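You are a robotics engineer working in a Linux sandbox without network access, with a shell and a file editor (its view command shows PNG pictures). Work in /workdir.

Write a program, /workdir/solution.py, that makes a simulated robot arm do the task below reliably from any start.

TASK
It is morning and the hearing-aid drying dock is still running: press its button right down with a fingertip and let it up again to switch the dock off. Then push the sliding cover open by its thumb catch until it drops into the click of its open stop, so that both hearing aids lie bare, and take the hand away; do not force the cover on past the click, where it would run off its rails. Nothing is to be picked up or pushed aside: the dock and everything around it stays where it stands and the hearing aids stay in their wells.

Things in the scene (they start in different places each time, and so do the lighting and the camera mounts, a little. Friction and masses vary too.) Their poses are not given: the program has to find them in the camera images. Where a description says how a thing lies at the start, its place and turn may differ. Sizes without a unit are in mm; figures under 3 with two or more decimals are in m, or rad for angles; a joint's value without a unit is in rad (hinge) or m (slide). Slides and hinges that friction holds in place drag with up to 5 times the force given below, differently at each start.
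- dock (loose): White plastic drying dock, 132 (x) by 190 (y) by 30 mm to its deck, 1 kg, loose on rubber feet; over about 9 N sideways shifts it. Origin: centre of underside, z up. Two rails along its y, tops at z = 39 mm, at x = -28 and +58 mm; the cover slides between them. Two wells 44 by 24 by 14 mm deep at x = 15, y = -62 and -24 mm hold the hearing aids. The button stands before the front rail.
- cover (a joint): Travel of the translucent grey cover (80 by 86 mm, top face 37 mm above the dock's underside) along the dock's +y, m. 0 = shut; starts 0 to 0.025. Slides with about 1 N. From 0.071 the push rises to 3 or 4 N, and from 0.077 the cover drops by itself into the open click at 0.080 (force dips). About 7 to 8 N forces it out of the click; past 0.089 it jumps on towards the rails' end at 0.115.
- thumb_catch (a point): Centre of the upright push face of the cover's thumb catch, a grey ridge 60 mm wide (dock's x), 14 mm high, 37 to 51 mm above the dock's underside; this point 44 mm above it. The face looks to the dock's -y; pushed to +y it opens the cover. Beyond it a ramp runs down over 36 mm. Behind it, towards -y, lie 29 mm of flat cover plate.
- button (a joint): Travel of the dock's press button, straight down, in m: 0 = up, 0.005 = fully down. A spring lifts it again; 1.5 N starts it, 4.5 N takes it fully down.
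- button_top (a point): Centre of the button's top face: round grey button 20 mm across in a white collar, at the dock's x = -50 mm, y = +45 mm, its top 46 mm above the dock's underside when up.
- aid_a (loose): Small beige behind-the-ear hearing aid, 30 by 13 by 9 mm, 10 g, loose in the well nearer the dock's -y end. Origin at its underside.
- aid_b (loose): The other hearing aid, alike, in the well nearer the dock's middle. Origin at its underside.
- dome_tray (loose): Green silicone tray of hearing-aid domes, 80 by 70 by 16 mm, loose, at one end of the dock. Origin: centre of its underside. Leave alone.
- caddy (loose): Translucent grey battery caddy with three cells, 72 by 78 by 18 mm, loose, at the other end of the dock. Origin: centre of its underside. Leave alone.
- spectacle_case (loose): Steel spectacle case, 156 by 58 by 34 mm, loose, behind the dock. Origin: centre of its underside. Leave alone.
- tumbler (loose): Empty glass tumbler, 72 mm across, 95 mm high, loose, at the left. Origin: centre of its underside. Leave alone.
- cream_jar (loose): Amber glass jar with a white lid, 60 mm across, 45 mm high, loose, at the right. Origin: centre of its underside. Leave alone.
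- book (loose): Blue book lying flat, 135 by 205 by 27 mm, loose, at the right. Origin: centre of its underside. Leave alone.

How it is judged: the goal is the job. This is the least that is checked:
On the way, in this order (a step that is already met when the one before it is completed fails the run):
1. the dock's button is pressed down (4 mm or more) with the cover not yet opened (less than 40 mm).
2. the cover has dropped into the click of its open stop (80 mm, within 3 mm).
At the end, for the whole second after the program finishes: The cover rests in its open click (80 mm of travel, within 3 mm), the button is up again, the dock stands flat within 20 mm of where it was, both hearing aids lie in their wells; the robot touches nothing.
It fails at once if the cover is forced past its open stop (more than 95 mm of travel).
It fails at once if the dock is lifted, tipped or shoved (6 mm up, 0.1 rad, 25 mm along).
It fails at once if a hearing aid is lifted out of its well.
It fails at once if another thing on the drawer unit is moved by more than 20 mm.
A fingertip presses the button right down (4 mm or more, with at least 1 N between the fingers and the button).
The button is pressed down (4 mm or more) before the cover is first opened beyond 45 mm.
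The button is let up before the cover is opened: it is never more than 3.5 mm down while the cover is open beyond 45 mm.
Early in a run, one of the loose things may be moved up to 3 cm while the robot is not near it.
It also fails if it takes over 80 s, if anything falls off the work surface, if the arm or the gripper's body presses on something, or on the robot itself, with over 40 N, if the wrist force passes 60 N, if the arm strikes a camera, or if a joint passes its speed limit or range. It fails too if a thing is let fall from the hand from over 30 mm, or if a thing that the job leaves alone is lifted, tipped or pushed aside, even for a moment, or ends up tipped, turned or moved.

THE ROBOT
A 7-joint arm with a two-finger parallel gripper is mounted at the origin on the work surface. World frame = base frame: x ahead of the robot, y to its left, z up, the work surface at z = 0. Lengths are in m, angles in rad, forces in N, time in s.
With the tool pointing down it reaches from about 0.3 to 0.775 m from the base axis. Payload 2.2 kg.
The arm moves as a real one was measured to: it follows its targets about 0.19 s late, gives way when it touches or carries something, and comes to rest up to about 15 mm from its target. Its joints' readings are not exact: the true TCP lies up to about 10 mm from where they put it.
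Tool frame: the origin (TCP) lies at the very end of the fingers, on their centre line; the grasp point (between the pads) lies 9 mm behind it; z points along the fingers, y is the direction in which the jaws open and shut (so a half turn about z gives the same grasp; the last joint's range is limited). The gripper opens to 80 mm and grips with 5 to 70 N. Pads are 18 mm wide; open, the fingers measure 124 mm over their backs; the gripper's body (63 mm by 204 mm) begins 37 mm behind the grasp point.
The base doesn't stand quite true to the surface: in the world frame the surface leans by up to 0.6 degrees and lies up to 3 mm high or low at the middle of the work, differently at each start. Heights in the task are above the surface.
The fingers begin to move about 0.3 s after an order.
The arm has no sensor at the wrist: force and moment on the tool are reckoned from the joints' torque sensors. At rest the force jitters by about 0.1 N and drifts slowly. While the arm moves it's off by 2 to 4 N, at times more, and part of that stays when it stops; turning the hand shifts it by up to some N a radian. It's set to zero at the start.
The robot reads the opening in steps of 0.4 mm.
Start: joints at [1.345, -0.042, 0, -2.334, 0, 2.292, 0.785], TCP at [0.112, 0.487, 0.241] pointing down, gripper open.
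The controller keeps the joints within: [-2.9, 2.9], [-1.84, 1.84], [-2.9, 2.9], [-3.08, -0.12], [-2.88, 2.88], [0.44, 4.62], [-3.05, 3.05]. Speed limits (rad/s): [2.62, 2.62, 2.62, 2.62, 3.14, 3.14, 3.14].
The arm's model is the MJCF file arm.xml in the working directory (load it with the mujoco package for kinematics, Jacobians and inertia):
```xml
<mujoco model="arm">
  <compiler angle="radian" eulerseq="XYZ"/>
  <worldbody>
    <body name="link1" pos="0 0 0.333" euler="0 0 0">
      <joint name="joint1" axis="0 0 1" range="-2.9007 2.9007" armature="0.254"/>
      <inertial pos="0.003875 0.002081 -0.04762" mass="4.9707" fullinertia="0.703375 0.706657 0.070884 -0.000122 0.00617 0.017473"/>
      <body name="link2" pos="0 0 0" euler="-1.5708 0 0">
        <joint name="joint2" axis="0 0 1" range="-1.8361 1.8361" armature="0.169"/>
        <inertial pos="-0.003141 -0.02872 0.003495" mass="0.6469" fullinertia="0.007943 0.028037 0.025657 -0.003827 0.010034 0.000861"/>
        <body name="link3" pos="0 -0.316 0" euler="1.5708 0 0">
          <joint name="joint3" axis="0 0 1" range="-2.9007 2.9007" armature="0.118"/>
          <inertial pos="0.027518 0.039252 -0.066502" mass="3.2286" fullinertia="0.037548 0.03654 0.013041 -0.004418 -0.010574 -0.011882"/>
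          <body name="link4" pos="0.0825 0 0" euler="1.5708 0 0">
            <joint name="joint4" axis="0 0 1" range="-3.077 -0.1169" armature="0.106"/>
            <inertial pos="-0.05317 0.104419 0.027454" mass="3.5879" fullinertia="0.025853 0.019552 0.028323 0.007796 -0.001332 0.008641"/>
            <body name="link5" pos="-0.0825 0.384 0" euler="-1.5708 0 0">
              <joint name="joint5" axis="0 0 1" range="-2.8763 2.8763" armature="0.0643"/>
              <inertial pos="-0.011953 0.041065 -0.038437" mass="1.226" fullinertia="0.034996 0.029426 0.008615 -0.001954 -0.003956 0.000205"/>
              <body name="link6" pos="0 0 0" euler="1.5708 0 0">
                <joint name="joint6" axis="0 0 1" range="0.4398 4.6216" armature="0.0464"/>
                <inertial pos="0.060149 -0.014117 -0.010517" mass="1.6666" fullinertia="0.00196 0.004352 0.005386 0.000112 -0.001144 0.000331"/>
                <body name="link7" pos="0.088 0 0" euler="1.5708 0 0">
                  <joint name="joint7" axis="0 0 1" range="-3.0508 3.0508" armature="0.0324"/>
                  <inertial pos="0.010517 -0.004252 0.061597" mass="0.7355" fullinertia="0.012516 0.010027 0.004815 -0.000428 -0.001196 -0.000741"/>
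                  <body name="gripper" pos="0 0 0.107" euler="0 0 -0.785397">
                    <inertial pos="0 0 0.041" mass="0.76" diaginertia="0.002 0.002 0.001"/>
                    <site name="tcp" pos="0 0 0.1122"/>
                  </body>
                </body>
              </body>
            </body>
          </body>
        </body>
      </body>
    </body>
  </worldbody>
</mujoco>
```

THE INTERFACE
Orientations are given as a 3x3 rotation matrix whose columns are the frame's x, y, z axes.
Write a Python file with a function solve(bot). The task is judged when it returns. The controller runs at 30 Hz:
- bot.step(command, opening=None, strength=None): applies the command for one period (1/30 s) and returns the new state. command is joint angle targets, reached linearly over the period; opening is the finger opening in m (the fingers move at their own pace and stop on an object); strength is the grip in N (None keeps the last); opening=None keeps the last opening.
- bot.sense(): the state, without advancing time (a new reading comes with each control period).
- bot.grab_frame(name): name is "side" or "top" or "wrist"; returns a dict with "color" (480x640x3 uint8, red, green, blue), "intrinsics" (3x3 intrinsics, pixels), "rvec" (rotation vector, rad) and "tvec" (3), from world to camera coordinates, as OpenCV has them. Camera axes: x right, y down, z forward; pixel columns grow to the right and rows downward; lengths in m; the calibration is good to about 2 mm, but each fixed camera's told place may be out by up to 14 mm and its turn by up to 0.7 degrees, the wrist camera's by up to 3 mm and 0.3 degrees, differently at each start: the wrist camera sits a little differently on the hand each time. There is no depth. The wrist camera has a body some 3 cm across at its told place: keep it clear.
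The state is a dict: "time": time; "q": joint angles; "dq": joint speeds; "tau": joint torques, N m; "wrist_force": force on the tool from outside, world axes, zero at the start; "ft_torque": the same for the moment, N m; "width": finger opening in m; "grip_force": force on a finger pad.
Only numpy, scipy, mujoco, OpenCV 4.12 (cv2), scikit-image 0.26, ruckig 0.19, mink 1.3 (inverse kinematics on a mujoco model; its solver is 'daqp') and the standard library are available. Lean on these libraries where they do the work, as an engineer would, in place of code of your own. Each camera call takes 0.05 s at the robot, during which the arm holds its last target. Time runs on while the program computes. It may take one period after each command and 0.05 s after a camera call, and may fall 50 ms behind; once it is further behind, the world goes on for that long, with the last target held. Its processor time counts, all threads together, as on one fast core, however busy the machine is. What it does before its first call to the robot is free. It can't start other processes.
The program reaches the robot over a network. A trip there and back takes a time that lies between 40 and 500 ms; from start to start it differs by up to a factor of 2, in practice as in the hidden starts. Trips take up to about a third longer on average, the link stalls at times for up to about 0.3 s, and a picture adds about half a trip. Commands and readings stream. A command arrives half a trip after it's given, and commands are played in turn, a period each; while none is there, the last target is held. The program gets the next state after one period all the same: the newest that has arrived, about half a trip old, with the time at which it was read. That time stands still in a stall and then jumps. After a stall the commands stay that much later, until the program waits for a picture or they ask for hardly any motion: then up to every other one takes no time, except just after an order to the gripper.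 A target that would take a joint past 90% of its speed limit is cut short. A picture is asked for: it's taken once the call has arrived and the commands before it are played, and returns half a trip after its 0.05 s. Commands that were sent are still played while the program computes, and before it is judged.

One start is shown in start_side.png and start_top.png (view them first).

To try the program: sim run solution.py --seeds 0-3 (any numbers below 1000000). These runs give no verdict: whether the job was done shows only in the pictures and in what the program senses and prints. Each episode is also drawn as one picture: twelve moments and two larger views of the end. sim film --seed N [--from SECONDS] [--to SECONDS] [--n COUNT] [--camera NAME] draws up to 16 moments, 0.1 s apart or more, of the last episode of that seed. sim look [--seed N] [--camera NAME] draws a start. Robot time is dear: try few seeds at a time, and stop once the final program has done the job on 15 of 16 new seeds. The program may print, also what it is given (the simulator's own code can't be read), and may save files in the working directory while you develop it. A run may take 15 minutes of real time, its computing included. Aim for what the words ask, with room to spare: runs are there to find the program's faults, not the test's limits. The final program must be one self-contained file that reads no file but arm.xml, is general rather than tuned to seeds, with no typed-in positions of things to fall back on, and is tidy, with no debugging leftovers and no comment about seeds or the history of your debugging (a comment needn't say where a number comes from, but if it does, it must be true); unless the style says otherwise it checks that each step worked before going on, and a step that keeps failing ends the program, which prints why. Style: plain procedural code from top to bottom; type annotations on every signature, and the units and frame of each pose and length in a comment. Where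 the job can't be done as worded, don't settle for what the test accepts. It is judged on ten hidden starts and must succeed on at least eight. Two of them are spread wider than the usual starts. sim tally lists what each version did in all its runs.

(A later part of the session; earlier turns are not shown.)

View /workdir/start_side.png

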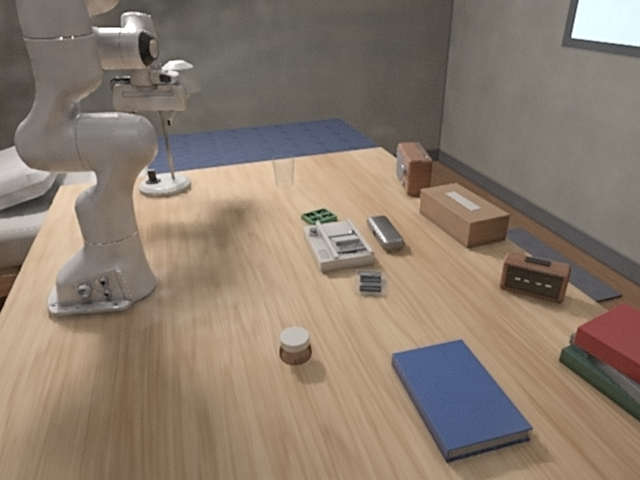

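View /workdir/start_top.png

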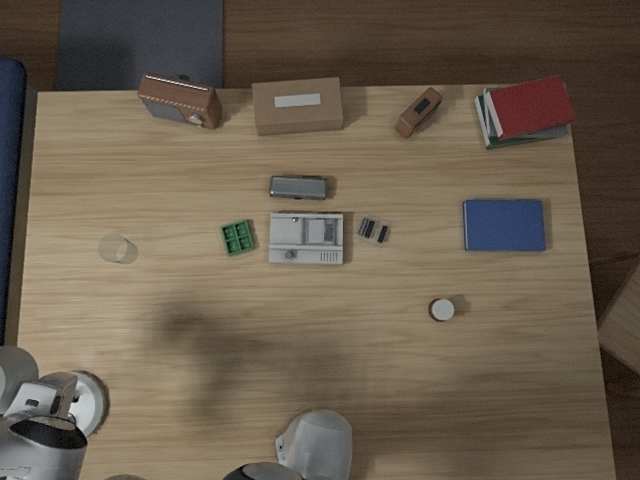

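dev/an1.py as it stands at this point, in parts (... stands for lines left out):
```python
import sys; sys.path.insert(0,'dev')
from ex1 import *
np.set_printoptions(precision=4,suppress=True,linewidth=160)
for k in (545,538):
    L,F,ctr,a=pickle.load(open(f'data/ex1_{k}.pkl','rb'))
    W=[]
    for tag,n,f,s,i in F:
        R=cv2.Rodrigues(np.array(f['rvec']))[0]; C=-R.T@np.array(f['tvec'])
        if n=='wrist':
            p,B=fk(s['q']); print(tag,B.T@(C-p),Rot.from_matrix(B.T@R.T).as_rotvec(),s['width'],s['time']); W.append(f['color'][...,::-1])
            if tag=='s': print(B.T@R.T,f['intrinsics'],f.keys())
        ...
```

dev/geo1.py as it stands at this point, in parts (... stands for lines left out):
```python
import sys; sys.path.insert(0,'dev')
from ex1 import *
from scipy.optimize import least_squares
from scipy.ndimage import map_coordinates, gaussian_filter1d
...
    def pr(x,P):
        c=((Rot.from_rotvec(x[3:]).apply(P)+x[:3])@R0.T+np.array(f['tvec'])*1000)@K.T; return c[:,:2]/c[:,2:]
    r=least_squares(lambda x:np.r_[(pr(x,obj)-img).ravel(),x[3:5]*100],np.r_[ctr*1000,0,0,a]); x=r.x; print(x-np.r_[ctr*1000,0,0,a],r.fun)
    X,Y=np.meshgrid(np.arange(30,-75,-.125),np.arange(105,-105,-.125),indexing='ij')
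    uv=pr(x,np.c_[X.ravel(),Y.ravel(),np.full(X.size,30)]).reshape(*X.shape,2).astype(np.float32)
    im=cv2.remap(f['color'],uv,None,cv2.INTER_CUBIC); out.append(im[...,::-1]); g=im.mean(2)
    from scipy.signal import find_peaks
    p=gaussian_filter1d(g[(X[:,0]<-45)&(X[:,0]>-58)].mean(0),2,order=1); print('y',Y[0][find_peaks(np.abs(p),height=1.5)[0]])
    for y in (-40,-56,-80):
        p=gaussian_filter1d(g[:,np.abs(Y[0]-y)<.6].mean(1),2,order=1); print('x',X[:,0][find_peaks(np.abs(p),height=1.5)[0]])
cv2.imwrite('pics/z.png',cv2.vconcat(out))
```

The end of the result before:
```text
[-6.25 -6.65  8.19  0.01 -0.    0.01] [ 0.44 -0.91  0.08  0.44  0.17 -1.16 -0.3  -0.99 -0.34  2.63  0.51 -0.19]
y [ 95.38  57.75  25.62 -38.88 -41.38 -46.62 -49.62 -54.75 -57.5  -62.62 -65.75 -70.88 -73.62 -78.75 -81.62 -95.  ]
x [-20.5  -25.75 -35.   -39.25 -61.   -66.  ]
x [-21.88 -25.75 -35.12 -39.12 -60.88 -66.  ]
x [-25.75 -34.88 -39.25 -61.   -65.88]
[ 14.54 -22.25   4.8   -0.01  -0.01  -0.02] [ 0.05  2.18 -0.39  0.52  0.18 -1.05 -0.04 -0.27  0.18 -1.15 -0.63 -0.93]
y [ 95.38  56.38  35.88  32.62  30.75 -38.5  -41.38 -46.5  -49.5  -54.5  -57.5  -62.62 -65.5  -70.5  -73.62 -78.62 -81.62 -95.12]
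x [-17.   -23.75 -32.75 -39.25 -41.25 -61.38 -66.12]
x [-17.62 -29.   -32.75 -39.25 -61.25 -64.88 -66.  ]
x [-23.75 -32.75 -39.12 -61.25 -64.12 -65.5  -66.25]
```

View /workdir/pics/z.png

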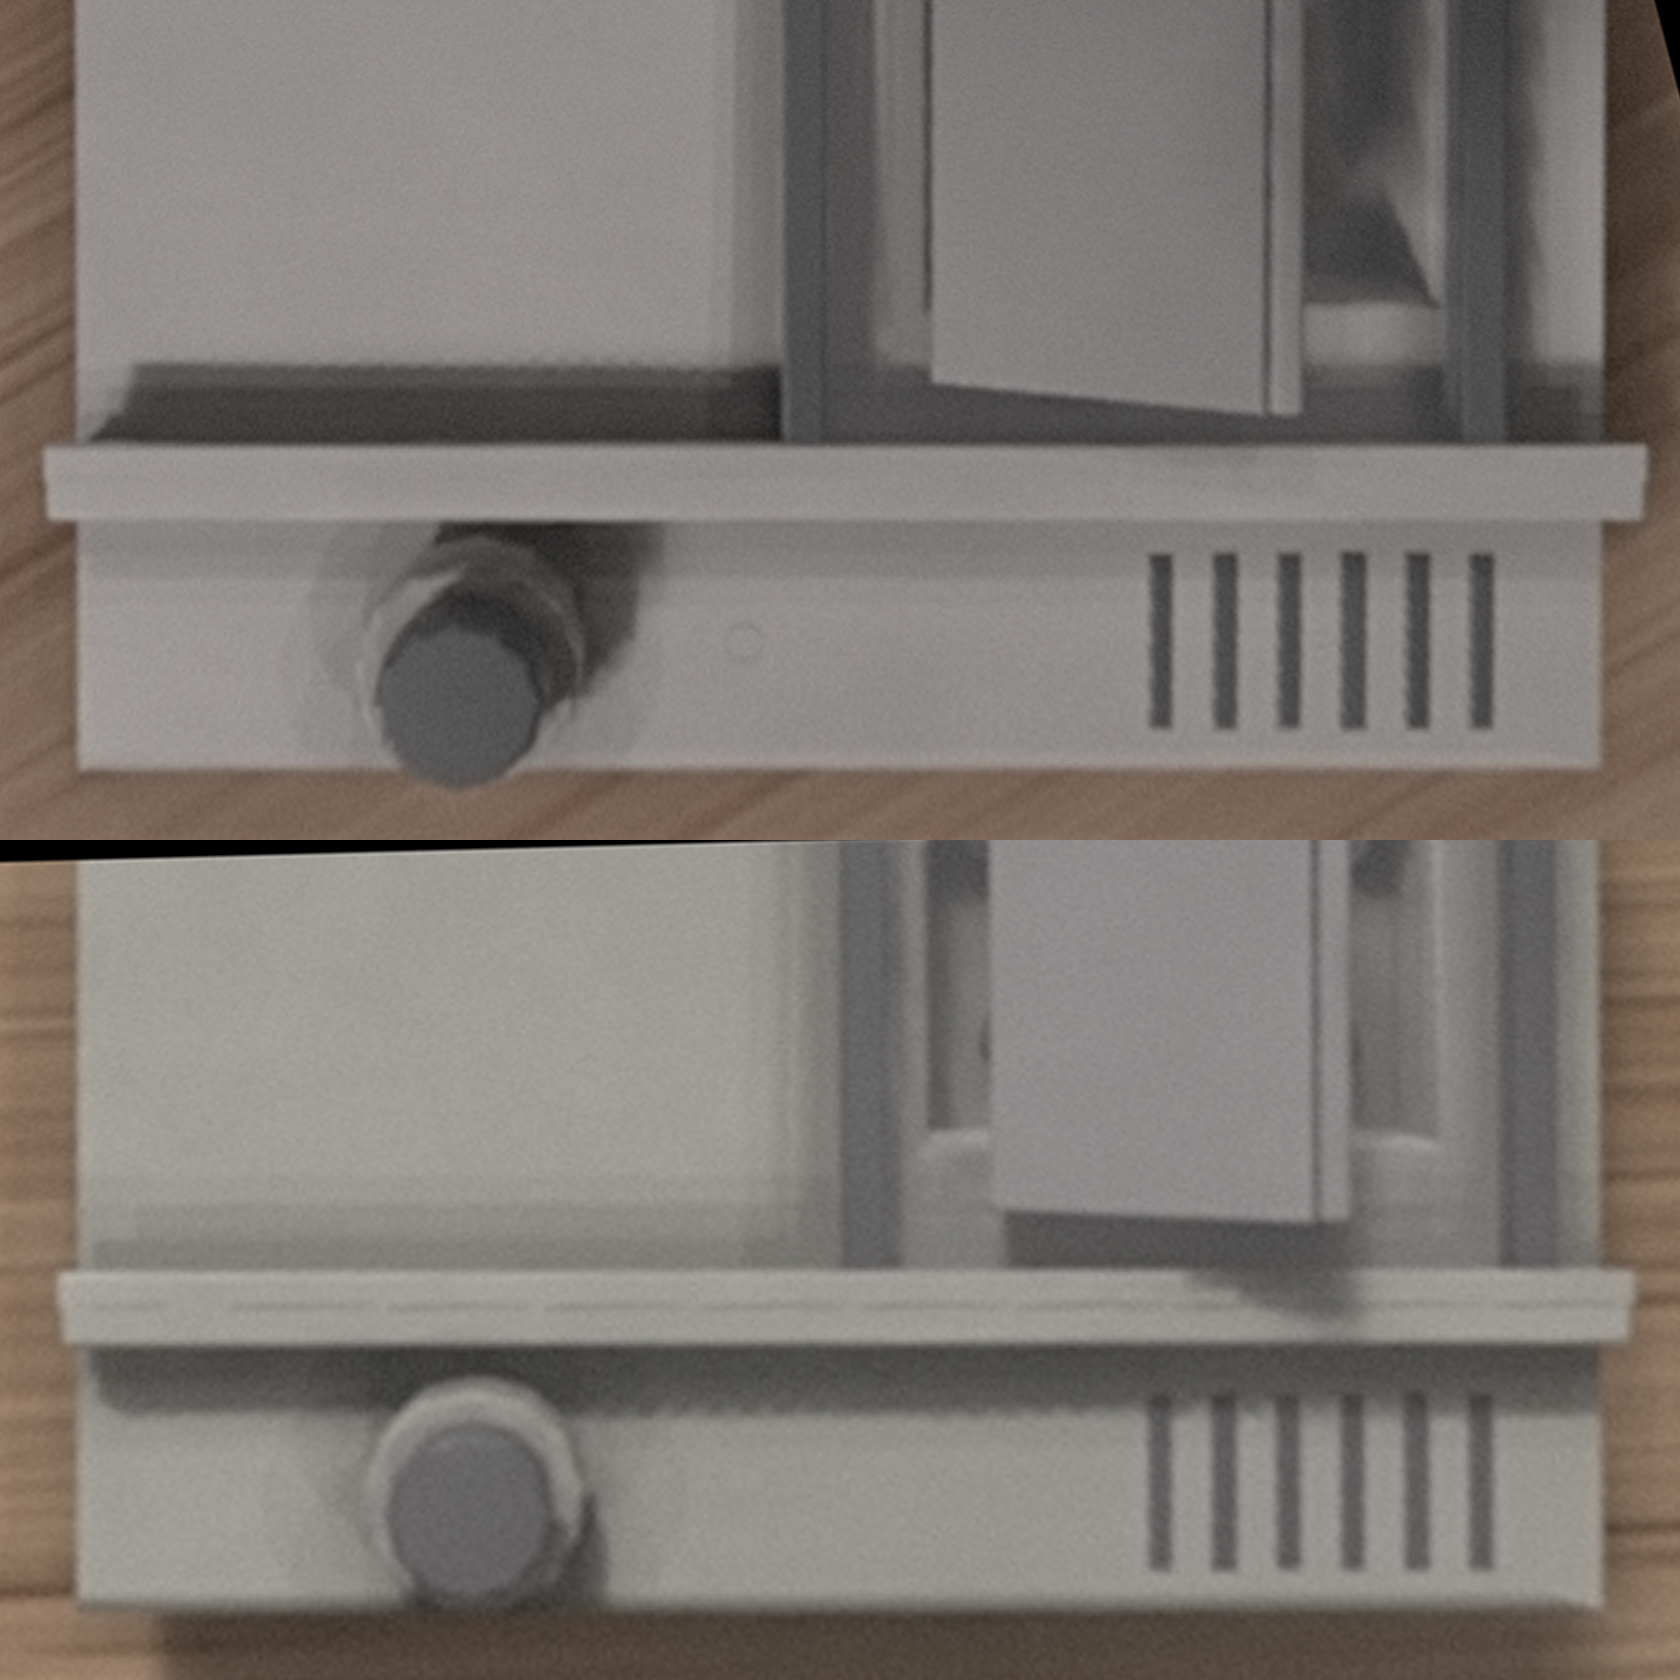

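```bash
cd /workdir; cat > solution.py <<'EOF'
"""Switch the hearing-aid dock off, then slide its cover into the open click.

The top camera finds the dock roughly; the wrist camera then fits a model of its
edges. The shut fingertips press the button until it bottoms and push the thumb
catch, and a last picture from above checks the cover's travel.

Units are m, rad, N and s unless a comment says otherwise. Frames: world (robot
base), dock (centre of its underside, the cover opens along +y) and tool (TCP).
A pose is a 4x4 matrix; "dock" is always the dock's pose in the world frame.
"""
from types import SimpleNamespace
from typing import Any

import cv2
import mink
import mujoco
import numpy as np
import ruckig
from scipy.ndimage import gaussian_filter1d
from scipy.optimize import least_squares
from scipy.spatial.transform import Rotation

PERIOD = 1 / 30  # s

# The dock: m, dock frame, cover shut.
HALF_X, HALF_Y = 0.066, 0.095
DECK_Z, RAIL_Z = 0.030, 0.039
RAIL_INNER_X = (-0.0225, 0.0525)
VENT_X = (-0.061, -0.039)
VENT_Y = np.linspace(-0.080, -0.040, 6)
VENT_HALF_WIDTH = 0.0015
BUTTON_TOP = np.array([-0.050, 0.045, 0.046])
BUTTON_RADIUS, BUTTON_STROKE = 0.010, 0.005
CATCH_X, CATCH_Y, CATCH_TOP_Z = 0.015, -0.057, 0.051
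RAMP_FOOT_Y = -0.017
COVER_Z = (0.033, 0.037)
COVER_BARS_Y = ((-0.086, -0.081), (-0.005, 0.0))  # the dark bar at each end of the cover

# The cover's travel: m along the dock's +y.
CHECK_TRAVEL = 0.036  # the push pauses here for a picture
CREEP_TRAVEL = 0.070  # the push slows down here
RELEASE_TRAVEL = 0.0785  # the push ends here
CLICK_TRAVEL, CLICK_TOLERANCE = 0.080, 0.002

# The TCP: m, dock frame.
SURVEY_POINT = np.array([0.0, 0.0, 0.180])
INSPECT_POINT = np.array([0.0, 0.010, 0.120])
HOVER_Z, PUSH_Z = 0.072, 0.043
FINGER_REACH = 0.015  # nominal distance from the TCP to the back of a shut fingertip
CATCH_GAP = 0.010  # room left behind the catch on the way down and up

PRESS_FORCE = 6.0  # N, safely more than the button's spring
JAM_FORCE = 12.0  # N, more than the cover needs plus the error of the force reading

# Fitted model of the arm's servo: stiffness in N m/rad and N/m, torques in N m.
JOINT_STIFFNESS = np.diag([40.0, 28.0, 57.0, 41.0, 35.0, 38.0, 8.0])
TOOL_STIFFNESS = np.diag([360.0] * 3 + [13.0] * 3)
JOINT_FRICTION = np.array([0.79, 1.15, 0.90, 0.77, 0.40, 1.09, 0.26])
JOINT_BIAS = np.array([0.06, -1.41, -0.11, 1.25, 0.02, 0.28, -0.03])
FRICTION_SHARE = 0.85  # the share of the friction that is compensated

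WRIST_DISTORTION = 0.0  # radial coefficient k1 of the wrist camera's lens
TOOL_DOWN = np.diag([1.0, -1.0, -1.0])  # the tool's axes in the dock frame


# ---------------------------------------------------------------- geometry

def to_world(dock: np.ndarray, points: np.ndarray) -> np.ndarray:
    """Points (m) from the dock frame to the world frame."""
    return points @ dock[:3, :3].T + dock[:3, 3]


def to_dock(dock: np.ndarray, points: np.ndarray) -> np.ndarray:
    """Points (m) from the world frame to the dock frame."""
    return (points - dock[:3, 3]) @ dock[:3, :3]


def yaw_of(dock: np.ndarray) -> float:
    """The dock's turn (rad) about the world's z axis."""
    return float(np.arctan2(dock[1, 0], dock[0, 0]))


def project(frame: dict, points: np.ndarray) -> np.ndarray:
    """Pixels (column, row) of points (m, world frame)."""
    seen = points @ Rotation.from_rotvec(frame["rvec"]).as_matrix().T + frame["tvec"]
    ray = seen[..., :2] / seen[..., 2:]
    radius2 = np.minimum((ray ** 2).sum(-1, keepdims=True), 1.0)
    ray = ray * (1 + frame["distortion"] * radius2)
    return ray @ frame["intrinsics"][:2, :2].T + frame["intrinsics"][:2, 2]


# ---------------------------------------------------------------- vision

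def take_picture(bot: Any, camera: str) -> dict:
    """A frame with two more channels: log brightness, and paleness (low on wood)."""
    frame = {key: np.array(value) for key, value in bot.grab_frame(camera).items()}
    red, green, blue = cv2.split(frame["color"].astype(np.float32) + 8)
    frame["bright"] = np.log(red + green + blue)
    frame["pale"] = -np.abs(np.log(red / blue))
    frame["distortion"] = WRIST_DISTORTION if camera == "wrist" else 0.0
    if camera == "wrist":
        fingers = np.s_[390:, 220:470]  # pixels that the shut fingers may cover
        frame["bright"][fingers] = frame["pale"][fingers] = np.nan
    return frame


def sample(frame: dict, channel: str, points: np.ndarray) -> np.ndarray:
    """A channel's values at a 2-D array of points (m, world frame); NaN where unseen."""
    pixels = project(frame, points).astype(np.float32)
    return cv2.remap(frame[channel], pixels, None, cv2.INTER_LINEAR, borderValue=np.nan)


def search_dock(frame: dict, centre: np.ndarray, radius: float, cell: float,
                yaws: np.ndarray) -> np.ndarray | None:
    """Rough dock pose: the best match of a pale rectangle with wood all round it.

    Searches within radius (m) of centre (m, world x and y), in steps of cell (m),
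    at each of yaws (rad, about the world's z).
    """
    rim = 0.014  # m of wood around the dock
    half = int(np.hypot(HALF_X + rim, HALF_Y + rim) / cell)
    reach = half + int(radius / cell)
    x, y = np.mgrid[-reach:reach + 1, -reach:reach + 1] * cell
    plane = np.dstack([x + centre[0], y + centre[1], np.full_like(x, DECK_Z)])  # m, world
    pale = sample(frame, "pale", plane)
    wood = np.nanmedian(pale)
    pale = np.fmax(pale - wood, 0) / -wood

    x, y = np.mgrid[-half:half + 1, -half:half + 1] * cell
    dock, best = None, 0.35
    for yaw in yaws:
        cos, sin = np.cos(yaw), np.sin(yaw)
        outside = np.maximum(np.abs(cos * x + sin * y) - HALF_X,
                             np.abs(cos * y - sin * x) - HALF_Y)  # m beyond the outline
        body, ring = outside < 0, (outside >= 0) & (outside < rim)
        template = (body / body.sum() - ring / ring.sum()).astype(np.float32)
        _, score, _, (column, row) = cv2.minMaxLoc(cv2.matchTemplate(pale, template, cv2.TM_CCORR))
        if score > best:
            dock, best = np.eye(4), score
            dock[:2, :2] = [[cos, -sin], [sin, cos]]
            dock[:2, 3] = plane[row + half, column + half, :2]
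    return dock


def dock_edges() -> tuple[np.ndarray, np.ndarray, np.ndarray]:
    """Points (m, dock frame) on the dock's edges, their unit normals towards the
    paler or brighter side, and whether each belongs to the outline against the wood."""
    # Each line: start, end (m, dock frame), normal, number of points, outline or not.
    lines = [((-HALF_X, -0.091, DECK_Z), (-HALF_X, 0.026, DECK_Z), (1, 0, 0), 24, True),
             ((-HALF_X, 0.066, DECK_Z), (-HALF_X, 0.091, DECK_Z), (1, 0, 0), 8, True),
             ((HALF_X, -0.090, 0.002), (HALF_X, 0.090, 0.002), (-1, 0, 0), 24, True)]
    for side, rail_x in zip((-1, 1), RAIL_INNER_X):
        end_y = side * HALF_Y
        lines += [((-0.063, end_y, DECK_Z), (-0.045, end_y, DECK_Z), (0, -side, 0), 8, True),
                  ((-0.018, end_y, DECK_Z), (0.044, end_y, DECK_Z), (0, -side, 0), 22, True),
                  ((rail_x, -0.088, RAIL_Z), (rail_x, 0.088, RAIL_Z), (side, 0, 0), 30, False)]
        for vent_y in VENT_Y + side * VENT_HALF_WIDTH:
            lines.append(((VENT_X[0] + 0.003, vent_y, DECK_Z), (VENT_X[1] - 0.005, vent_y, DECK_Z),
                          (0, side, 0), 3, False))
    lines.append(((VENT_X[0], VENT_Y[0], DECK_Z), (VENT_X[0], VENT_Y[-1], DECK_Z),
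                  (-1, 0, 0), len(VENT_Y), False))
    edges = [(point, normal, outline) for start, end, normal, count, outline in lines
             for point in np.linspace(start, end, count)]
    for angle in np.radians(np.linspace(100, 260, 20)):
        normal = np.array([np.cos(angle), np.sin(angle), 0])
        edges.append((BUTTON_TOP + BUTTON_RADIUS * normal, normal, False))
    points, normals, outline = zip(*edges)
    return np.array(points), np.array(normals), np.array(outline)


def nudged(dock: np.ndarray, change: np.ndarray) -> np.ndarray:
    """The pose shifted by change[:3] (m) and turned by change[3:] (rad), dock frame."""
    step = np.eye(4)
    step[:3, :3], step[:3, 3] = Rotation.from_rotvec(change[3:]).as_matrix(), change[:3]
    return dock @ step


def edge_misfit(change: np.ndarray, frame: dict, guess: np.ndarray, points: np.ndarray,
                pixels: np.ndarray, across: np.ndarray) -> np.ndarray:
    """Pixel distances of edge points (m, dock frame) from the pixels where they were
    found, followed by six terms that hold the pose near the guess."""
    offsets = project(frame, to_world(nudged(guess, change), points)) - pixels
    spread = np.array([0.005, 0.005, 0.005, 0.003, 0.003, 0.02])  # m and rad, dock frame
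    return np.r_[(offsets * across).sum(1), change / spread]


def fit_dock(frame: dict, guess: np.ndarray) -> np.ndarray | None:
    """Refine the dock's pose on its edges in a wrist picture; None if they do not match."""
    points, normals, outline = dock_edges()
    along = np.cross(normals, [0, 0, 1])
    change = np.zeros(6)
    for span in (0.009, 0.0035, 0.002, 0.0012):  # m searched on each side of an edge
        dock = nudged(guess, change)
        offsets = np.arange(-span, span, 0.0001)  # m along the normals
        rays = to_world(dock, points[:, None] + offsets[:, None] * normals[:, None])
        values = np.where(outline[:, None], sample(frame, "pale", rays), sample(frame, "bright", rays))
        slope = gaussian_filter1d(values, 4, axis=1, order=1, mode="nearest")
        used = np.isfinite(values).all(1)
        if span > 0.004:  # a wide search would mix up neighbouring vents
            used &= outline
        if used.sum() < 25:
            return None
        found = rays[used, slope[used].argmax(1)]  # m, world frame
        pixels = project(frame, found)
        tangent = project(frame, found + 0.001 * along[used] @ dock[:3, :3].T) - pixels
        across = tangent[:, ::-1] * [1, -1] / np.linalg.norm(tangent, axis=1, keepdims=True)
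        fit = least_squares(edge_misfit, change, loss="soft_l1", f_scale=0.5, x_scale="jac",
                            ftol=1e-3, args=(frame, guess, points[used], pixels, across))
        change = fit.x
    matched = (np.abs(fit.fun[:-6]) < 1.2) & (slope[used].max(1) > 0.004)
    return nudged(guess, change) if matched.mean() > 0.55 else None


def measure_cover(frame: dict, dock: np.ndarray) -> float | None:
    """The cover's travel (m) that best lines its cross edges up with the picture."""
    travels = np.arange(-0.005, 0.118, 0.0001)  # m
    x, y = np.meshgrid(CATCH_X + np.linspace(-0.024, 0.024, 25), travels, indexing="ij")
    # Each edge: y and the heights it may show at (m, dock frame), and the sign of its
    # change in brightness along +y (0 for either).
    edges = [(bar_y, COVER_Z, sign) for bar in COVER_BARS_Y for bar_y, sign in zip(bar, (-1, 1))]
    edges += [(CATCH_Y, (CATCH_TOP_Z,), 0), (RAMP_FOOT_Y, COVER_Z[1:], 0)]
    camera = to_dock(dock, -Rotation.from_rotvec(frame["rvec"]).inv().apply(frame["tvec"]))
    score = np.zeros(len(travels))
    for edge_y, heights, sign in edges:
        faces_camera = sign * (camera[1] - y - edge_y) > 0
        z = np.where(faces_camera, heights[0], heights[-1])
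        values = sample(frame, "bright", to_world(dock, np.dstack([x, y + edge_y, z])))
        slope = np.nan_to_num(gaussian_filter1d(values, 3, axis=1, order=1)).mean(0)
        score += np.sqrt(np.maximum(sign * slope, 0) if sign else np.abs(slope))
    best = score.argmax()
    rival = score[np.abs(travels - travels[best]) > 0.003].max()
    return float(travels[best]) if score[best] > 1.15 * rival else None


# ---------------------------------------------------------------- motion

def connect(bot: Any) -> SimpleNamespace:
    """What the motion functions share: the robot, its model, plan and readings."""
    model = mujoco.MjModel.from_xml_path("arm.xml")
    arm = SimpleNamespace(
        bot=bot, model=model,
        plan=mink.Configuration(model),  # the joint angles aimed for
        sensed=mink.Configuration(model),  # the joint angles last read
        slip=np.zeros(7),  # -1..1: the direction in which each joint was last driven
        boost=np.zeros(7),  # slip, smoothed
        trim=np.zeros(3),  # m, world frame: added to goals to cancel the servo's offset
        times=[], tips=[], forces=[])  # readings: s; TCP in m and force in N, world frame
    state = bot.sense()
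    arm.plan.update(np.array(state["q"]))
    record(arm, state)
    return arm


def tcp_pose(joints: mink.Configuration) -> np.ndarray:
    """The TCP's pose (m, world frame)."""
    return joints.get_transform_frame_to_world("tcp", "site").as_matrix()


def record(arm: SimpleNamespace, state: dict) -> None:
    """Add a state to the readings."""
    arm.sensed.update(np.array(state["q"]))
    arm.times.append(state["time"])
    arm.tips.append(tcp_pose(arm.sensed)[:3, 3])
    arm.forces.append(np.array(state["wrist_force"]))


def force(arm: SimpleNamespace) -> np.ndarray:
    """The recent force on the tool (N, world axes)."""
    return np.median(arm.forces[-7:], axis=0)


def solve_joints(arm: SimpleNamespace, pose: np.ndarray) -> np.ndarray:
    """Joint angles (rad) for a TCP pose (m, world frame), with joints 3 and 5 kept at 0."""
    joints = mink.Configuration(arm.model, arm.plan.q)
    reach = mink.FrameTask("tcp", "site", position_cost=1.0, orientation_cost=0.3, lm_damping=1.0)
    reach.set_target(mink.SE3.from_matrix(pose))
    upright = mink.PostureTask(arm.model, cost=[0, 0, 10, 0, 10, 0, 0])
    upright.set_target(np.zeros(7))
    for _ in range(100):
        joints.integrate_inplace(mink.solve_ik(joints, [reach, upright], 1.0, "daqp", 1e-9), 1.0)
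        if np.linalg.norm(reach.compute_error(joints) * reach.cost) < 2e-4:
            return joints.q
    raise RuntimeError("the dock is out of the arm's reach")


def send(arm: SimpleNamespace, q: np.ndarray) -> None:
    """Aim for joint angles q (rad) for one period, leading them to overcome joint friction."""
    arm.slip = np.clip(arm.slip + (q - arm.plan.q) / 0.0005, -1, 1)
    arm.boost += np.clip(arm.slip - arm.boost, -0.35, 0.35)
    arm.plan.update(q)
    jacobian = arm.plan.get_frame_jacobian("tcp", "site")
    stiffness = JOINT_STIFFNESS + jacobian.T @ TOOL_STIFFNESS @ jacobian
    lead = np.linalg.solve(stiffness, FRICTION_SHARE * JOINT_FRICTION * arm.boost + JOINT_BIAS)
    record(arm, arm.bot.step(q + lead))


def shift(arm: SimpleNamespace, step: np.ndarray) -> None:
    """Move the TCP's aim by step (m, world frame) in one period."""
    arm.aim[:3, 3] += step
    send(arm, solve_joints(arm, arm.aim))


def ramp(distance: float, speed: float) -> np.ndarray:
    """Shares (0..1) of a smooth move at each period; distance and speed in m or in rad."""
    move = ruckig.InputParameter(1)
    move.current_position, move.target_position = [0.0], [max(distance, 1e-4)]
    move.max_velocity, move.max_acceleration, move.max_jerk = [speed], [2.5 * speed], [12 * speed]
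    move.minimum_duration = 0.4
    path = ruckig.Trajectory(1)
    ruckig.Ruckig(1).calculate(move, path)
    times = np.linspace(0, path.duration, int(path.duration / PERIOD) + 2)
    return np.array([path.at_time(time)[0][0] for time in times]) / move.target_position[0]


def settle(arm: SimpleNamespace) -> None:
    """Hold the aim until the delayed readings show the TCP at rest."""
    start = arm.times[-1]
    while arm.times[-1] < start + 2.5:
        send(arm, arm.plan.q)
        earlier = np.searchsorted(arm.times, arm.times[-1] - 0.15) - 1
        if arm.times[-1] > start + 0.55 and np.linalg.norm(arm.tips[-1] - arm.tips[earlier]) < 0.0002:
            return


def glide(arm: SimpleNamespace, goal: np.ndarray, speed: float) -> None:
    """Send the TCP straight to goal (m, world frame) at up to speed (m/s), without waiting."""
    way = goal + arm.trim - arm.aim[:3, 3]  # m, world frame
    for share in np.diff(ramp(np.linalg.norm(way), speed)):
        shift(arm, share * way)


def place(arm: SimpleNamespace, goal: np.ndarray, speed: float, tolerance: float) -> None:
    """Bring the TCP to rest in free space within tolerance (m) of goal (m, world frame)."""
    for _ in range(4):
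        glide(arm, goal, speed)
        settle(arm)
        error = goal - arm.tips[-1]  # m, world frame
        arm.trim += 0.8 * error
        if np.linalg.norm(error) < tolerance:
            return
        if np.linalg.norm(arm.trim) > 0.02:
            break
    if np.linalg.norm(error) > 2 * tolerance:
        raise RuntimeError(f"the hand stays {1000 * np.linalg.norm(error):.0f} mm from its goal")


def swing_over(arm: SimpleNamespace, dock: np.ndarray) -> None:
    """Swing in joint space to the survey point, with the hand upright and square to the dock."""
    arm.aim = np.eye(4)
    arm.aim[:3, :3] = Rotation.from_euler("z", yaw_of(dock)).as_matrix() @ TOOL_DOWN
    arm.aim[:3, 3] = to_world(dock, SURVEY_POINT)
    start, goal = arm.plan.q, solve_joints(arm, arm.aim)  # rad
    for share in ramp(np.abs(goal - start).max(), 0.7):
        send(arm, start + share * (goal - start))


# ---------------------------------------------------------------- the job

def find_dock(arm: SimpleNamespace) -> np.ndarray:
    """The dock's rough pose from the top camera, its button side towards the robot."""
    workspace = np.array([0.5, 0.0])  # m, world frame: the middle of the arm's reach
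    for _ in range(3):
        dock = search_dock(take_picture(arm.bot, "top"), workspace, 0.36, 0.004,
                           np.radians(np.arange(-90, 90, 4)))
        if dock is not None:
            return dock
    raise RuntimeError("the top camera does not show the dock")


def survey(arm: SimpleNamespace, dock: np.ndarray) -> np.ndarray:
    """The dock's pose from high above, allowing for its having been moved a little."""
    for _ in range(3):
        swing_over(arm, dock)
        settle(arm)
        frame = take_picture(arm.bot, "wrist")
        rough = search_dock(frame, dock[:2, 3], 0.07, 0.002,
                            yaw_of(dock) + np.radians(np.arange(-20, 21, 2)))
        if rough is not None:
            dock = rough
            fitted = fit_dock(frame, rough)
            if fitted is not None:
                swing_over(arm, fitted)
                return fitted
    raise RuntimeError("the wrist camera does not show the dock")


def look_at_cover(arm: SimpleNamespace, dock: np.ndarray) -> tuple[np.ndarray, float]:
    """The dock's pose and the cover's travel (m), seen from where the hand is."""
    for _ in range(3):
        frame = take_picture(arm.bot, "wrist")
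        fitted = fit_dock(frame, dock)
        travel = None if fitted is None else measure_cover(frame, fitted)
        if travel is not None:
            return fitted, travel
    raise RuntimeError("the wrist camera cannot make out the cover")


def press_button(arm: SimpleNamespace, dock: np.ndarray) -> float | None:
    """Press the button to its stop and let it up. Returns the TCP's height as read at the
    stop less the stop's true height (m, dock frame), or None if no stop was felt."""
    down = -dock[:3, 2]
    above = to_world(dock, BUTTON_TOP) - 0.012 * down  # m, world frame
    place(arm, above, 0.06, 0.002)
    idle = force(arm)
    for _ in range(150):
        shift(arm, 0.010 * PERIOD * down)
        if (idle - force(arm)) @ down > 0.75 * PRESS_FORCE:
            break
    settle(arm)

    height_error = None
    for _ in range(5):
        before = arm.tips[-1]  # m, world frame
        for share in np.diff(ramp(0.004, 0.02)):
            shift(arm, share * 0.004 * down)
        settle(arm)
        load = (idle - force(arm)) @ down  # N
        if load > PRESS_FORCE and (arm.tips[-1] - before) @ down < 0.0007:
            error = to_dock(dock, arm.tips[-1])[2] - (BUTTON_TOP[2] - BUTTON_STROKE)
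            print(f"button: firm stop at {load:.1f} N, {1000 * error:+.1f} mm from the height seen")
            height_error = error if abs(error) < 0.008 else None
            break
    glide(arm, above, 0.05)
    glide(arm, to_world(dock, np.r_[BUTTON_TOP[:2], HOVER_Z]), 0.08)
    return height_error


def switch_off(arm: SimpleNamespace, dock: np.ndarray) -> tuple[np.ndarray, float]:
    """Locate and press the button. Returns the dock's pose and the TCP's height error (m)."""
    for _ in range(3):
        dock = survey(arm, dock)
        place(arm, to_world(dock, np.r_[BUTTON_TOP[:2], HOVER_Z]), 0.12, 0.006)
        if arm.bot.sense()["width"] > 0.003:
            raise RuntimeError("the fingers have not shut")
        close_up = fit_dock(take_picture(arm.bot, "wrist"), dock)
        height_error = None if close_up is None else press_button(arm, close_up)
        if height_error is not None:
            return close_up, height_error
    raise RuntimeError("the button could not be pressed to its stop")


def push_to(arm: SimpleNamespace, dock: np.ndarray, goal: np.ndarray, idle: np.ndarray) -> None:
    """Push along the dock's +y until the TCP is read at goal (m, dock frame), slowing on the
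    way and steering to the goal's x and z. Stops early on a jam, judged from the aim's lead
    and from the force over idle (N, world axes)."""
    while True:
        error = goal - to_dock(dock, arm.tips[-1])  # m, dock frame
        lead = (arm.aim[:3, 3] - arm.trim - arm.tips[-1]) @ dock[:3, 1]  # m
        speed = np.clip(0.9 * (error[1] - 0.006), 0.004, 0.025)  # m/s
        if error[1] <= 0 or lead > 0.022 + speed or (idle - force(arm)) @ dock[:3, 1] > JAM_FORCE:
            return
        shift(arm, dock[:3, :3] @ [0.7 * error[0], speed, 0.7 * error[2]] * PERIOD)


def push_cover(arm: SimpleNamespace, dock: np.ndarray, travel: float, reach: float,
               height_error: float) -> float:
    """Push the cover from travel (m) into its click and lift the hand off.

    reach is how far the catch lies ahead of the TCP while it is pushed (m, dock's y);
    it is measured on the way if the push is long enough, and returned.
    """
    z = PUSH_Z + height_error  # m, dock frame
    start_y = CATCH_Y + travel - reach - CATCH_GAP  # m, dock frame
    place(arm, to_world(dock, np.array([CATCH_X, start_y, z + 0.016])), 0.08, 0.003)
    place(arm, to_world(dock, np.array([CATCH_X, start_y, z])), 0.04, 0.002)
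    idle = force(arm)

    if travel < CHECK_TRAVEL - 0.006:
        push_to(arm, dock, np.array([CATCH_X, CATCH_Y + CHECK_TRAVEL - reach, z]), idle)
        settle(arm)
        dock, travel = look_at_cover(arm, dock)
        reach = CATCH_Y + travel - to_dock(dock, arm.tips[-1])[1]
        print(f"cover: sliding, at {1000 * travel:.1f} mm, catch {1000 * reach:.1f} mm ahead of the TCP")
        if abs(reach - FINGER_REACH) > 0.007:
            raise RuntimeError("the cover does not follow the fingertips")

    push_to(arm, dock, np.array([CATCH_X, CATCH_Y + RELEASE_TRAVEL - reach, z]), idle)
    back_y = to_dock(dock, arm.tips[-1])[1] - CATCH_GAP  # m, dock frame
    glide(arm, to_world(dock, np.array([CATCH_X, back_y, z + 0.002])), 0.05)
    glide(arm, to_world(dock, np.array([CATCH_X, back_y, HOVER_Z])), 0.08)
    return reach


def open_cover(arm: SimpleNamespace, dock: np.ndarray, height_error: float) -> None:
    """Push the cover until a picture from above shows it in the click."""
    place(arm, to_world(dock, np.array([0.0, CATCH_Y, HOVER_Z])), 0.12, 0.006)
    dock, travel = look_at_cover(arm, dock)
    print(f"cover: starts at {1000 * travel:.1f} mm")
    reach = FINGER_REACH
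    for _ in range(3):
        reach = push_cover(arm, dock, travel, reach, height_error)
        place(arm, to_world(dock, INSPECT_POINT), 0.12, 0.01)
        before = dock[:2, 3]  # m, world frame
        dock, travel = look_at_cover(arm, dock)
        print(f"cover: rests at {1000 * travel:.1f} mm; dock seen "
              f"{1000 * np.linalg.norm(dock[:2, 3] - before):.1f} mm from its place before the push")
        if abs(travel - CLICK_TRAVEL) <= CLICK_TOLERANCE:
            return
        if travel > CLICK_TRAVEL:
            raise RuntimeError("the cover lies beyond its click")
    raise RuntimeError("the cover keeps stopping short of its click")


def solve(bot: Any) -> None:
    """Do the job, or print why it was given up."""
    arm = connect(bot)
    bot.step(arm.plan.q, opening=0.0, strength=40.0)
    try:
        dock = find_dock(arm)
        dock, height_error = switch_off(arm, dock)
        open_cover(arm, dock, height_error)
        print("done: button pressed and let up, cover in its click, hand clear")
    except RuntimeError as reason:
        print(f"gave up: {reason}")
EOF
cat > dev/vis1.py <<'EOF'
import sys,pickle,time; sys.path.insert(0,'.')
import solution as S
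from solution import *
np.set_printoptions(precision=2,suppress=True,linewidth=200)
def pic(f,n): return take_picture(SimpleNamespace(grab_frame=lambda c:f),n)
def trace(fn,*a):
    loc={}
    def prof(fr,ev,arg):
        if ev=='return' and fr.f_code is fn.__code__: loc.update(fr.f_locals)
    sys.setprofile(prof); r=fn(*a); sys.setprofile(None); return r,loc
def draw(fr,d,t):
    im=fr['color'][...,::-1].copy(); P=dock_edges()[0]
    for u in project(fr,to_world(d,P)): cv2.circle(im,tuple(int(v) for v in np.round(u*16)),16,(0,0,255),-1,cv2.LINE_AA,4)
    if t is not None:
        for y,z in ((-.086,.037),(-.081,.037),(-.057,.051),(-.017,.037),(-.005,.037),(0,.037)):
            for u in project(fr,to_world(d,np.array([[x,y+t,z] for x in np.linspace(-.015,.045,7)]))): cv2.circle(im,tuple(int(v) for v in np.round(u*16)),16,(0,255,0),-1,cv2.LINE_AA,4)
    return im
def rep(fr,d,tag=''):
    e,l=trace(fit_dock,fr,d)
    if 'matched' not in l: print(tag,'few'); return d,None,0
    e2=nudged(d,l['change']); t,m=trace(measure_cover,fr,e2)
    print(tag,e2[:3,3]*1000,Rotation.from_matrix(e2[:3,:3]).as_euler('xyz',degrees=True),'n',l['used'].sum(),'match %.2f med %.2f'%(l['matched'].mean(),np.median(np.abs(l['fit'].fun))),'cover %.1f score %.2f ratio %.2f'%(m['travels'][m['best']]*1000,m['score'].max(),m['score'].max()/m['rival']))
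    return e2,t,l['fit'].cost
if __name__=='__main__':
  for k1 in (0,-.08,-.04):
    S.WRIST_DISTORTION=k1; I=[];c=0
    for k in (545,538):
        L,F,ctr,a=pickle.load(open(f'data/ex1_{k}.pkl','rb'))
        t0=time.process_time(); d=find_dock(SimpleNamespace(bot=SimpleNamespace(grab_frame=lambda c:F[0][2]))); print(d[:2,3]*1000,np.degrees(yaw_of(d)),time.process_time()-t0)
        W=[pic(f,n) for tag,n,f,s,i in F if n=='wrist'][1:]
        d=search_dock(W[0],d[:2,3],.07,.002,yaw_of(d)+np.radians(np.arange(-20,21,2)));print(d[:2,3]*1000,np.degrees(yaw_of(d)))
        for fr in W:
            d,t,cc=rep(fr,d);c+=cc; I.append(draw(fr,d,t))
    print(k1,c)
  cv2.imwrite('pics/z.png',cv2.vconcat([cv2.hconcat(I[i:i+3]) for i in range(0,12,3)]))
EOF
python dev/vis1.py
```

View /workdir/pics/z.png

```text
[544.  48.] -29.999999999999996 0.028837620000000008
[530.  48.] -36.0
 [540.47  42.82  10.06] [  0.08  -0.23 -31.11] n 184 match 0.93 med 0.35 cover 6.6 score 0.54 ratio 1.42
 [539.95  43.67   9.53] [  0.19  -0.33 -30.99] n 183 match 0.92 med 0.25 cover 6.8 score 0.69 ratio 2.04
 [540.05  44.15   8.81] [ -0.01   0.12 -30.73] n 107 match 0.82 med 0.31 cover 93.8 score 0.37 ratio 1.00
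 [537.28  42.91   7.74] [ -0.01  -0.48 -30.85] n 69 match 0.99 med 0.07 cover 8.4 score 0.46 ratio 1.03
 [539.09  42.94   8.84] [  0.16  -0.53 -30.86] n 124 match 0.91 med 0.24 cover 6.5 score 0.56 ratio 1.56
 [544.13  42.16  18.8 ] [  1.23  -4.14 -31.6 ] n 125 match 0.66 med 0.67 cover 6.5 score 0.41 ratio 1.22
[536.  64.] -2.0 0.02253600000000011
[518.  42.] 0.0
 [518.22  43.78   5.93] [-0.01 -0.24 -2.17] n 216 match 0.20 med 0.88 cover -0.2 score 0.45 ratio 1.38
 [520.47  44.64   5.12] [ 0.02 -0.72 -2.12] n 202 match 0.18 med 1.24 cover -0.2 score 0.44 ratio 1.36
 [524.17  46.87   1.34] [ 2.46  2.24 -1.53] n 100 match 0.22 med 0.93 cover 99.5 score 0.26 ratio 1.02
 [526.22  40.48  -1.32] [ 2.45  2.05 -2.42] n 81 match 0.25 med 0.52 cover 2.1 score 0.41 ratio 1.06
 [529.26  44.21   5.07] [ 2.36  4.36 -2.04] n 106 match 0.12 med 1.21 cover 0.4 score 0.35 ratio 1.21
 [529.45  45.93  18.17] [ 7.06  8.42 -4.39] n 130 match 0.10 med 1.28 cover 1.9 score 0.39 ratio 1.49
0 606.5531677991276
[544.  48.] -29.999999999999996 0.021570580000000117
[530.  46.] -36.0
 [542.4   41.54  14.57] [ -0.1   -2.26 -31.21] n 184 match 0.89 med 0.54 cover 6.9 score 0.55 ratio 1.46
 [542.2   42.27  14.36] [ -0.58  -2.37 -30.99] n 184 match 0.73 med 0.65 cover 6.8 score 0.66 ratio 1.52
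 [541.38  42.52  12.9 ] [ -1.24  -0.46 -30.44] n 107 match 0.71 med 0.67 cover 98.7 score 0.34 ratio 1.01
 [538.68  42.99  11.58] [  0.04  -0.01 -30.92] n 70 match 0.86 med 0.32 cover 2.3 score 0.54 ratio 1.01
 [539.61  41.97  13.47] [ -1.35   0.26 -30.36] n 119 match 0.70 med 0.68 cover 6.8 score 0.58 ratio 1.65
 [546.51  45.25  23.16] [  1.37  -2.85 -31.06] n 127 match 0.48 med 1.29 cover 11.7 score 0.42 ratio 1.13
[536.  64.] -2.0 0.021635900000000152
[524.  40.] 0.0
 [533.5   41.87   9.93] [ 0.32 -6.72  0.47] n 214 match 0.19 med 0.94 cover 0.8 score 0.46 ratio 1.25
 [538.23  42.88  10.71] [ 3.94 -3.09 -1.76] n 171 match 0.26 med 1.00 cover 4.2 score 0.52 ratio 1.56
 [543.29  44.91  11.38] [ 3.93 -2.99 -2.57] n 91 match 0.32 med 1.04 cover 3.5 score 0.31 ratio 1.06
 [552.5   44.01  12.98] [ 5.72  0.51 -3.22] n 104 match 0.55 med 0.78 cover 1.1 score 0.58 ratio 1.40
 [553.37  42.16   8.94] [-3.11  0.16 -1.24] n 152 match 0.60 med 0.92 cover -0.8 score 0.38 ratio 1.10
 [554.69  50.23  20.93] [-0.36 -1.64 -2.2 ] n 136 match 0.42 med 1.12 cover 74.5 score 0.26 ratio 1.04
-0.08 738.7531261670251
[544.  48.] -29.999999999999996 0.021197289999999924
[530.  48.] -36.0
 [541.42  42.2   12.26] [ -0.02  -1.21 -31.15] n 184 match 0.92 med 0.36 cover 6.7 score 0.54 ratio 1.43
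 [541.05  42.93  11.9 ] [ -0.08  -1.37 -31.02] n 184 match 0.88 med 0.44 cover 6.9 score 0.68 ratio 1.76
 [540.69  43.35  10.84] [ -0.57  -0.2  -30.63] n 107 match 0.75 med 0.44 cover 73.9 score 0.37 ratio 1.09
 [537.88  42.97   9.58] [ -0.05  -0.19 -30.85] n 69 match 0.93 med 0.24 cover 7.8 score 0.45 ratio 1.07
 [539.34  42.42  11.11] [ -0.41  -0.16 -30.68] n 121 match 0.80 med 0.36 cover 6.8 score 0.59 ratio 1.67
 [546.38  44.65  21.55] [  0.95  -3.05 -31.18] n 127 match 0.43 med 1.26 cover 11.5 score 0.43 ratio 1.19
[536.  64.] -2.0 0.021483659999999904
[520.  42.] 0.0
 [519.99  43.5    7.89] [-0.52 -0.81 -2.31] n 217 match 0.21 med 0.91 cover 0.0 score 0.46 ratio 1.35
 [522.33  44.41   6.96] [-0.42 -0.81 -1.69] n 203 match 0.16 med 1.30 cover -0.5 score 0.38 ratio 1.14
 [527.23  45.16   5.74] [-1.39 -0.8  -1.97] n 99 match 0.22 med 0.88 cover 99.2 score 0.28 ratio 1.13
 [529.07  43.46   6.16] [-1.54 -0.96 -1.87] n 76 match 0.25 med 0.65 cover -0.6 score 0.60 ratio 1.87
 [530.9   43.03   7.07] [-1.28 -0.7  -1.56] n 108 match 0.18 med 0.73 cover 0.0 score 0.39 ratio 1.27
 [533.58  39.34   5.16] [-1.55 -2.02 -0.79] n 146 match 0.20 med 1.36 cover -1.1 score 0.38 ratio 1.16
-0.04 636.0442622292189
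```

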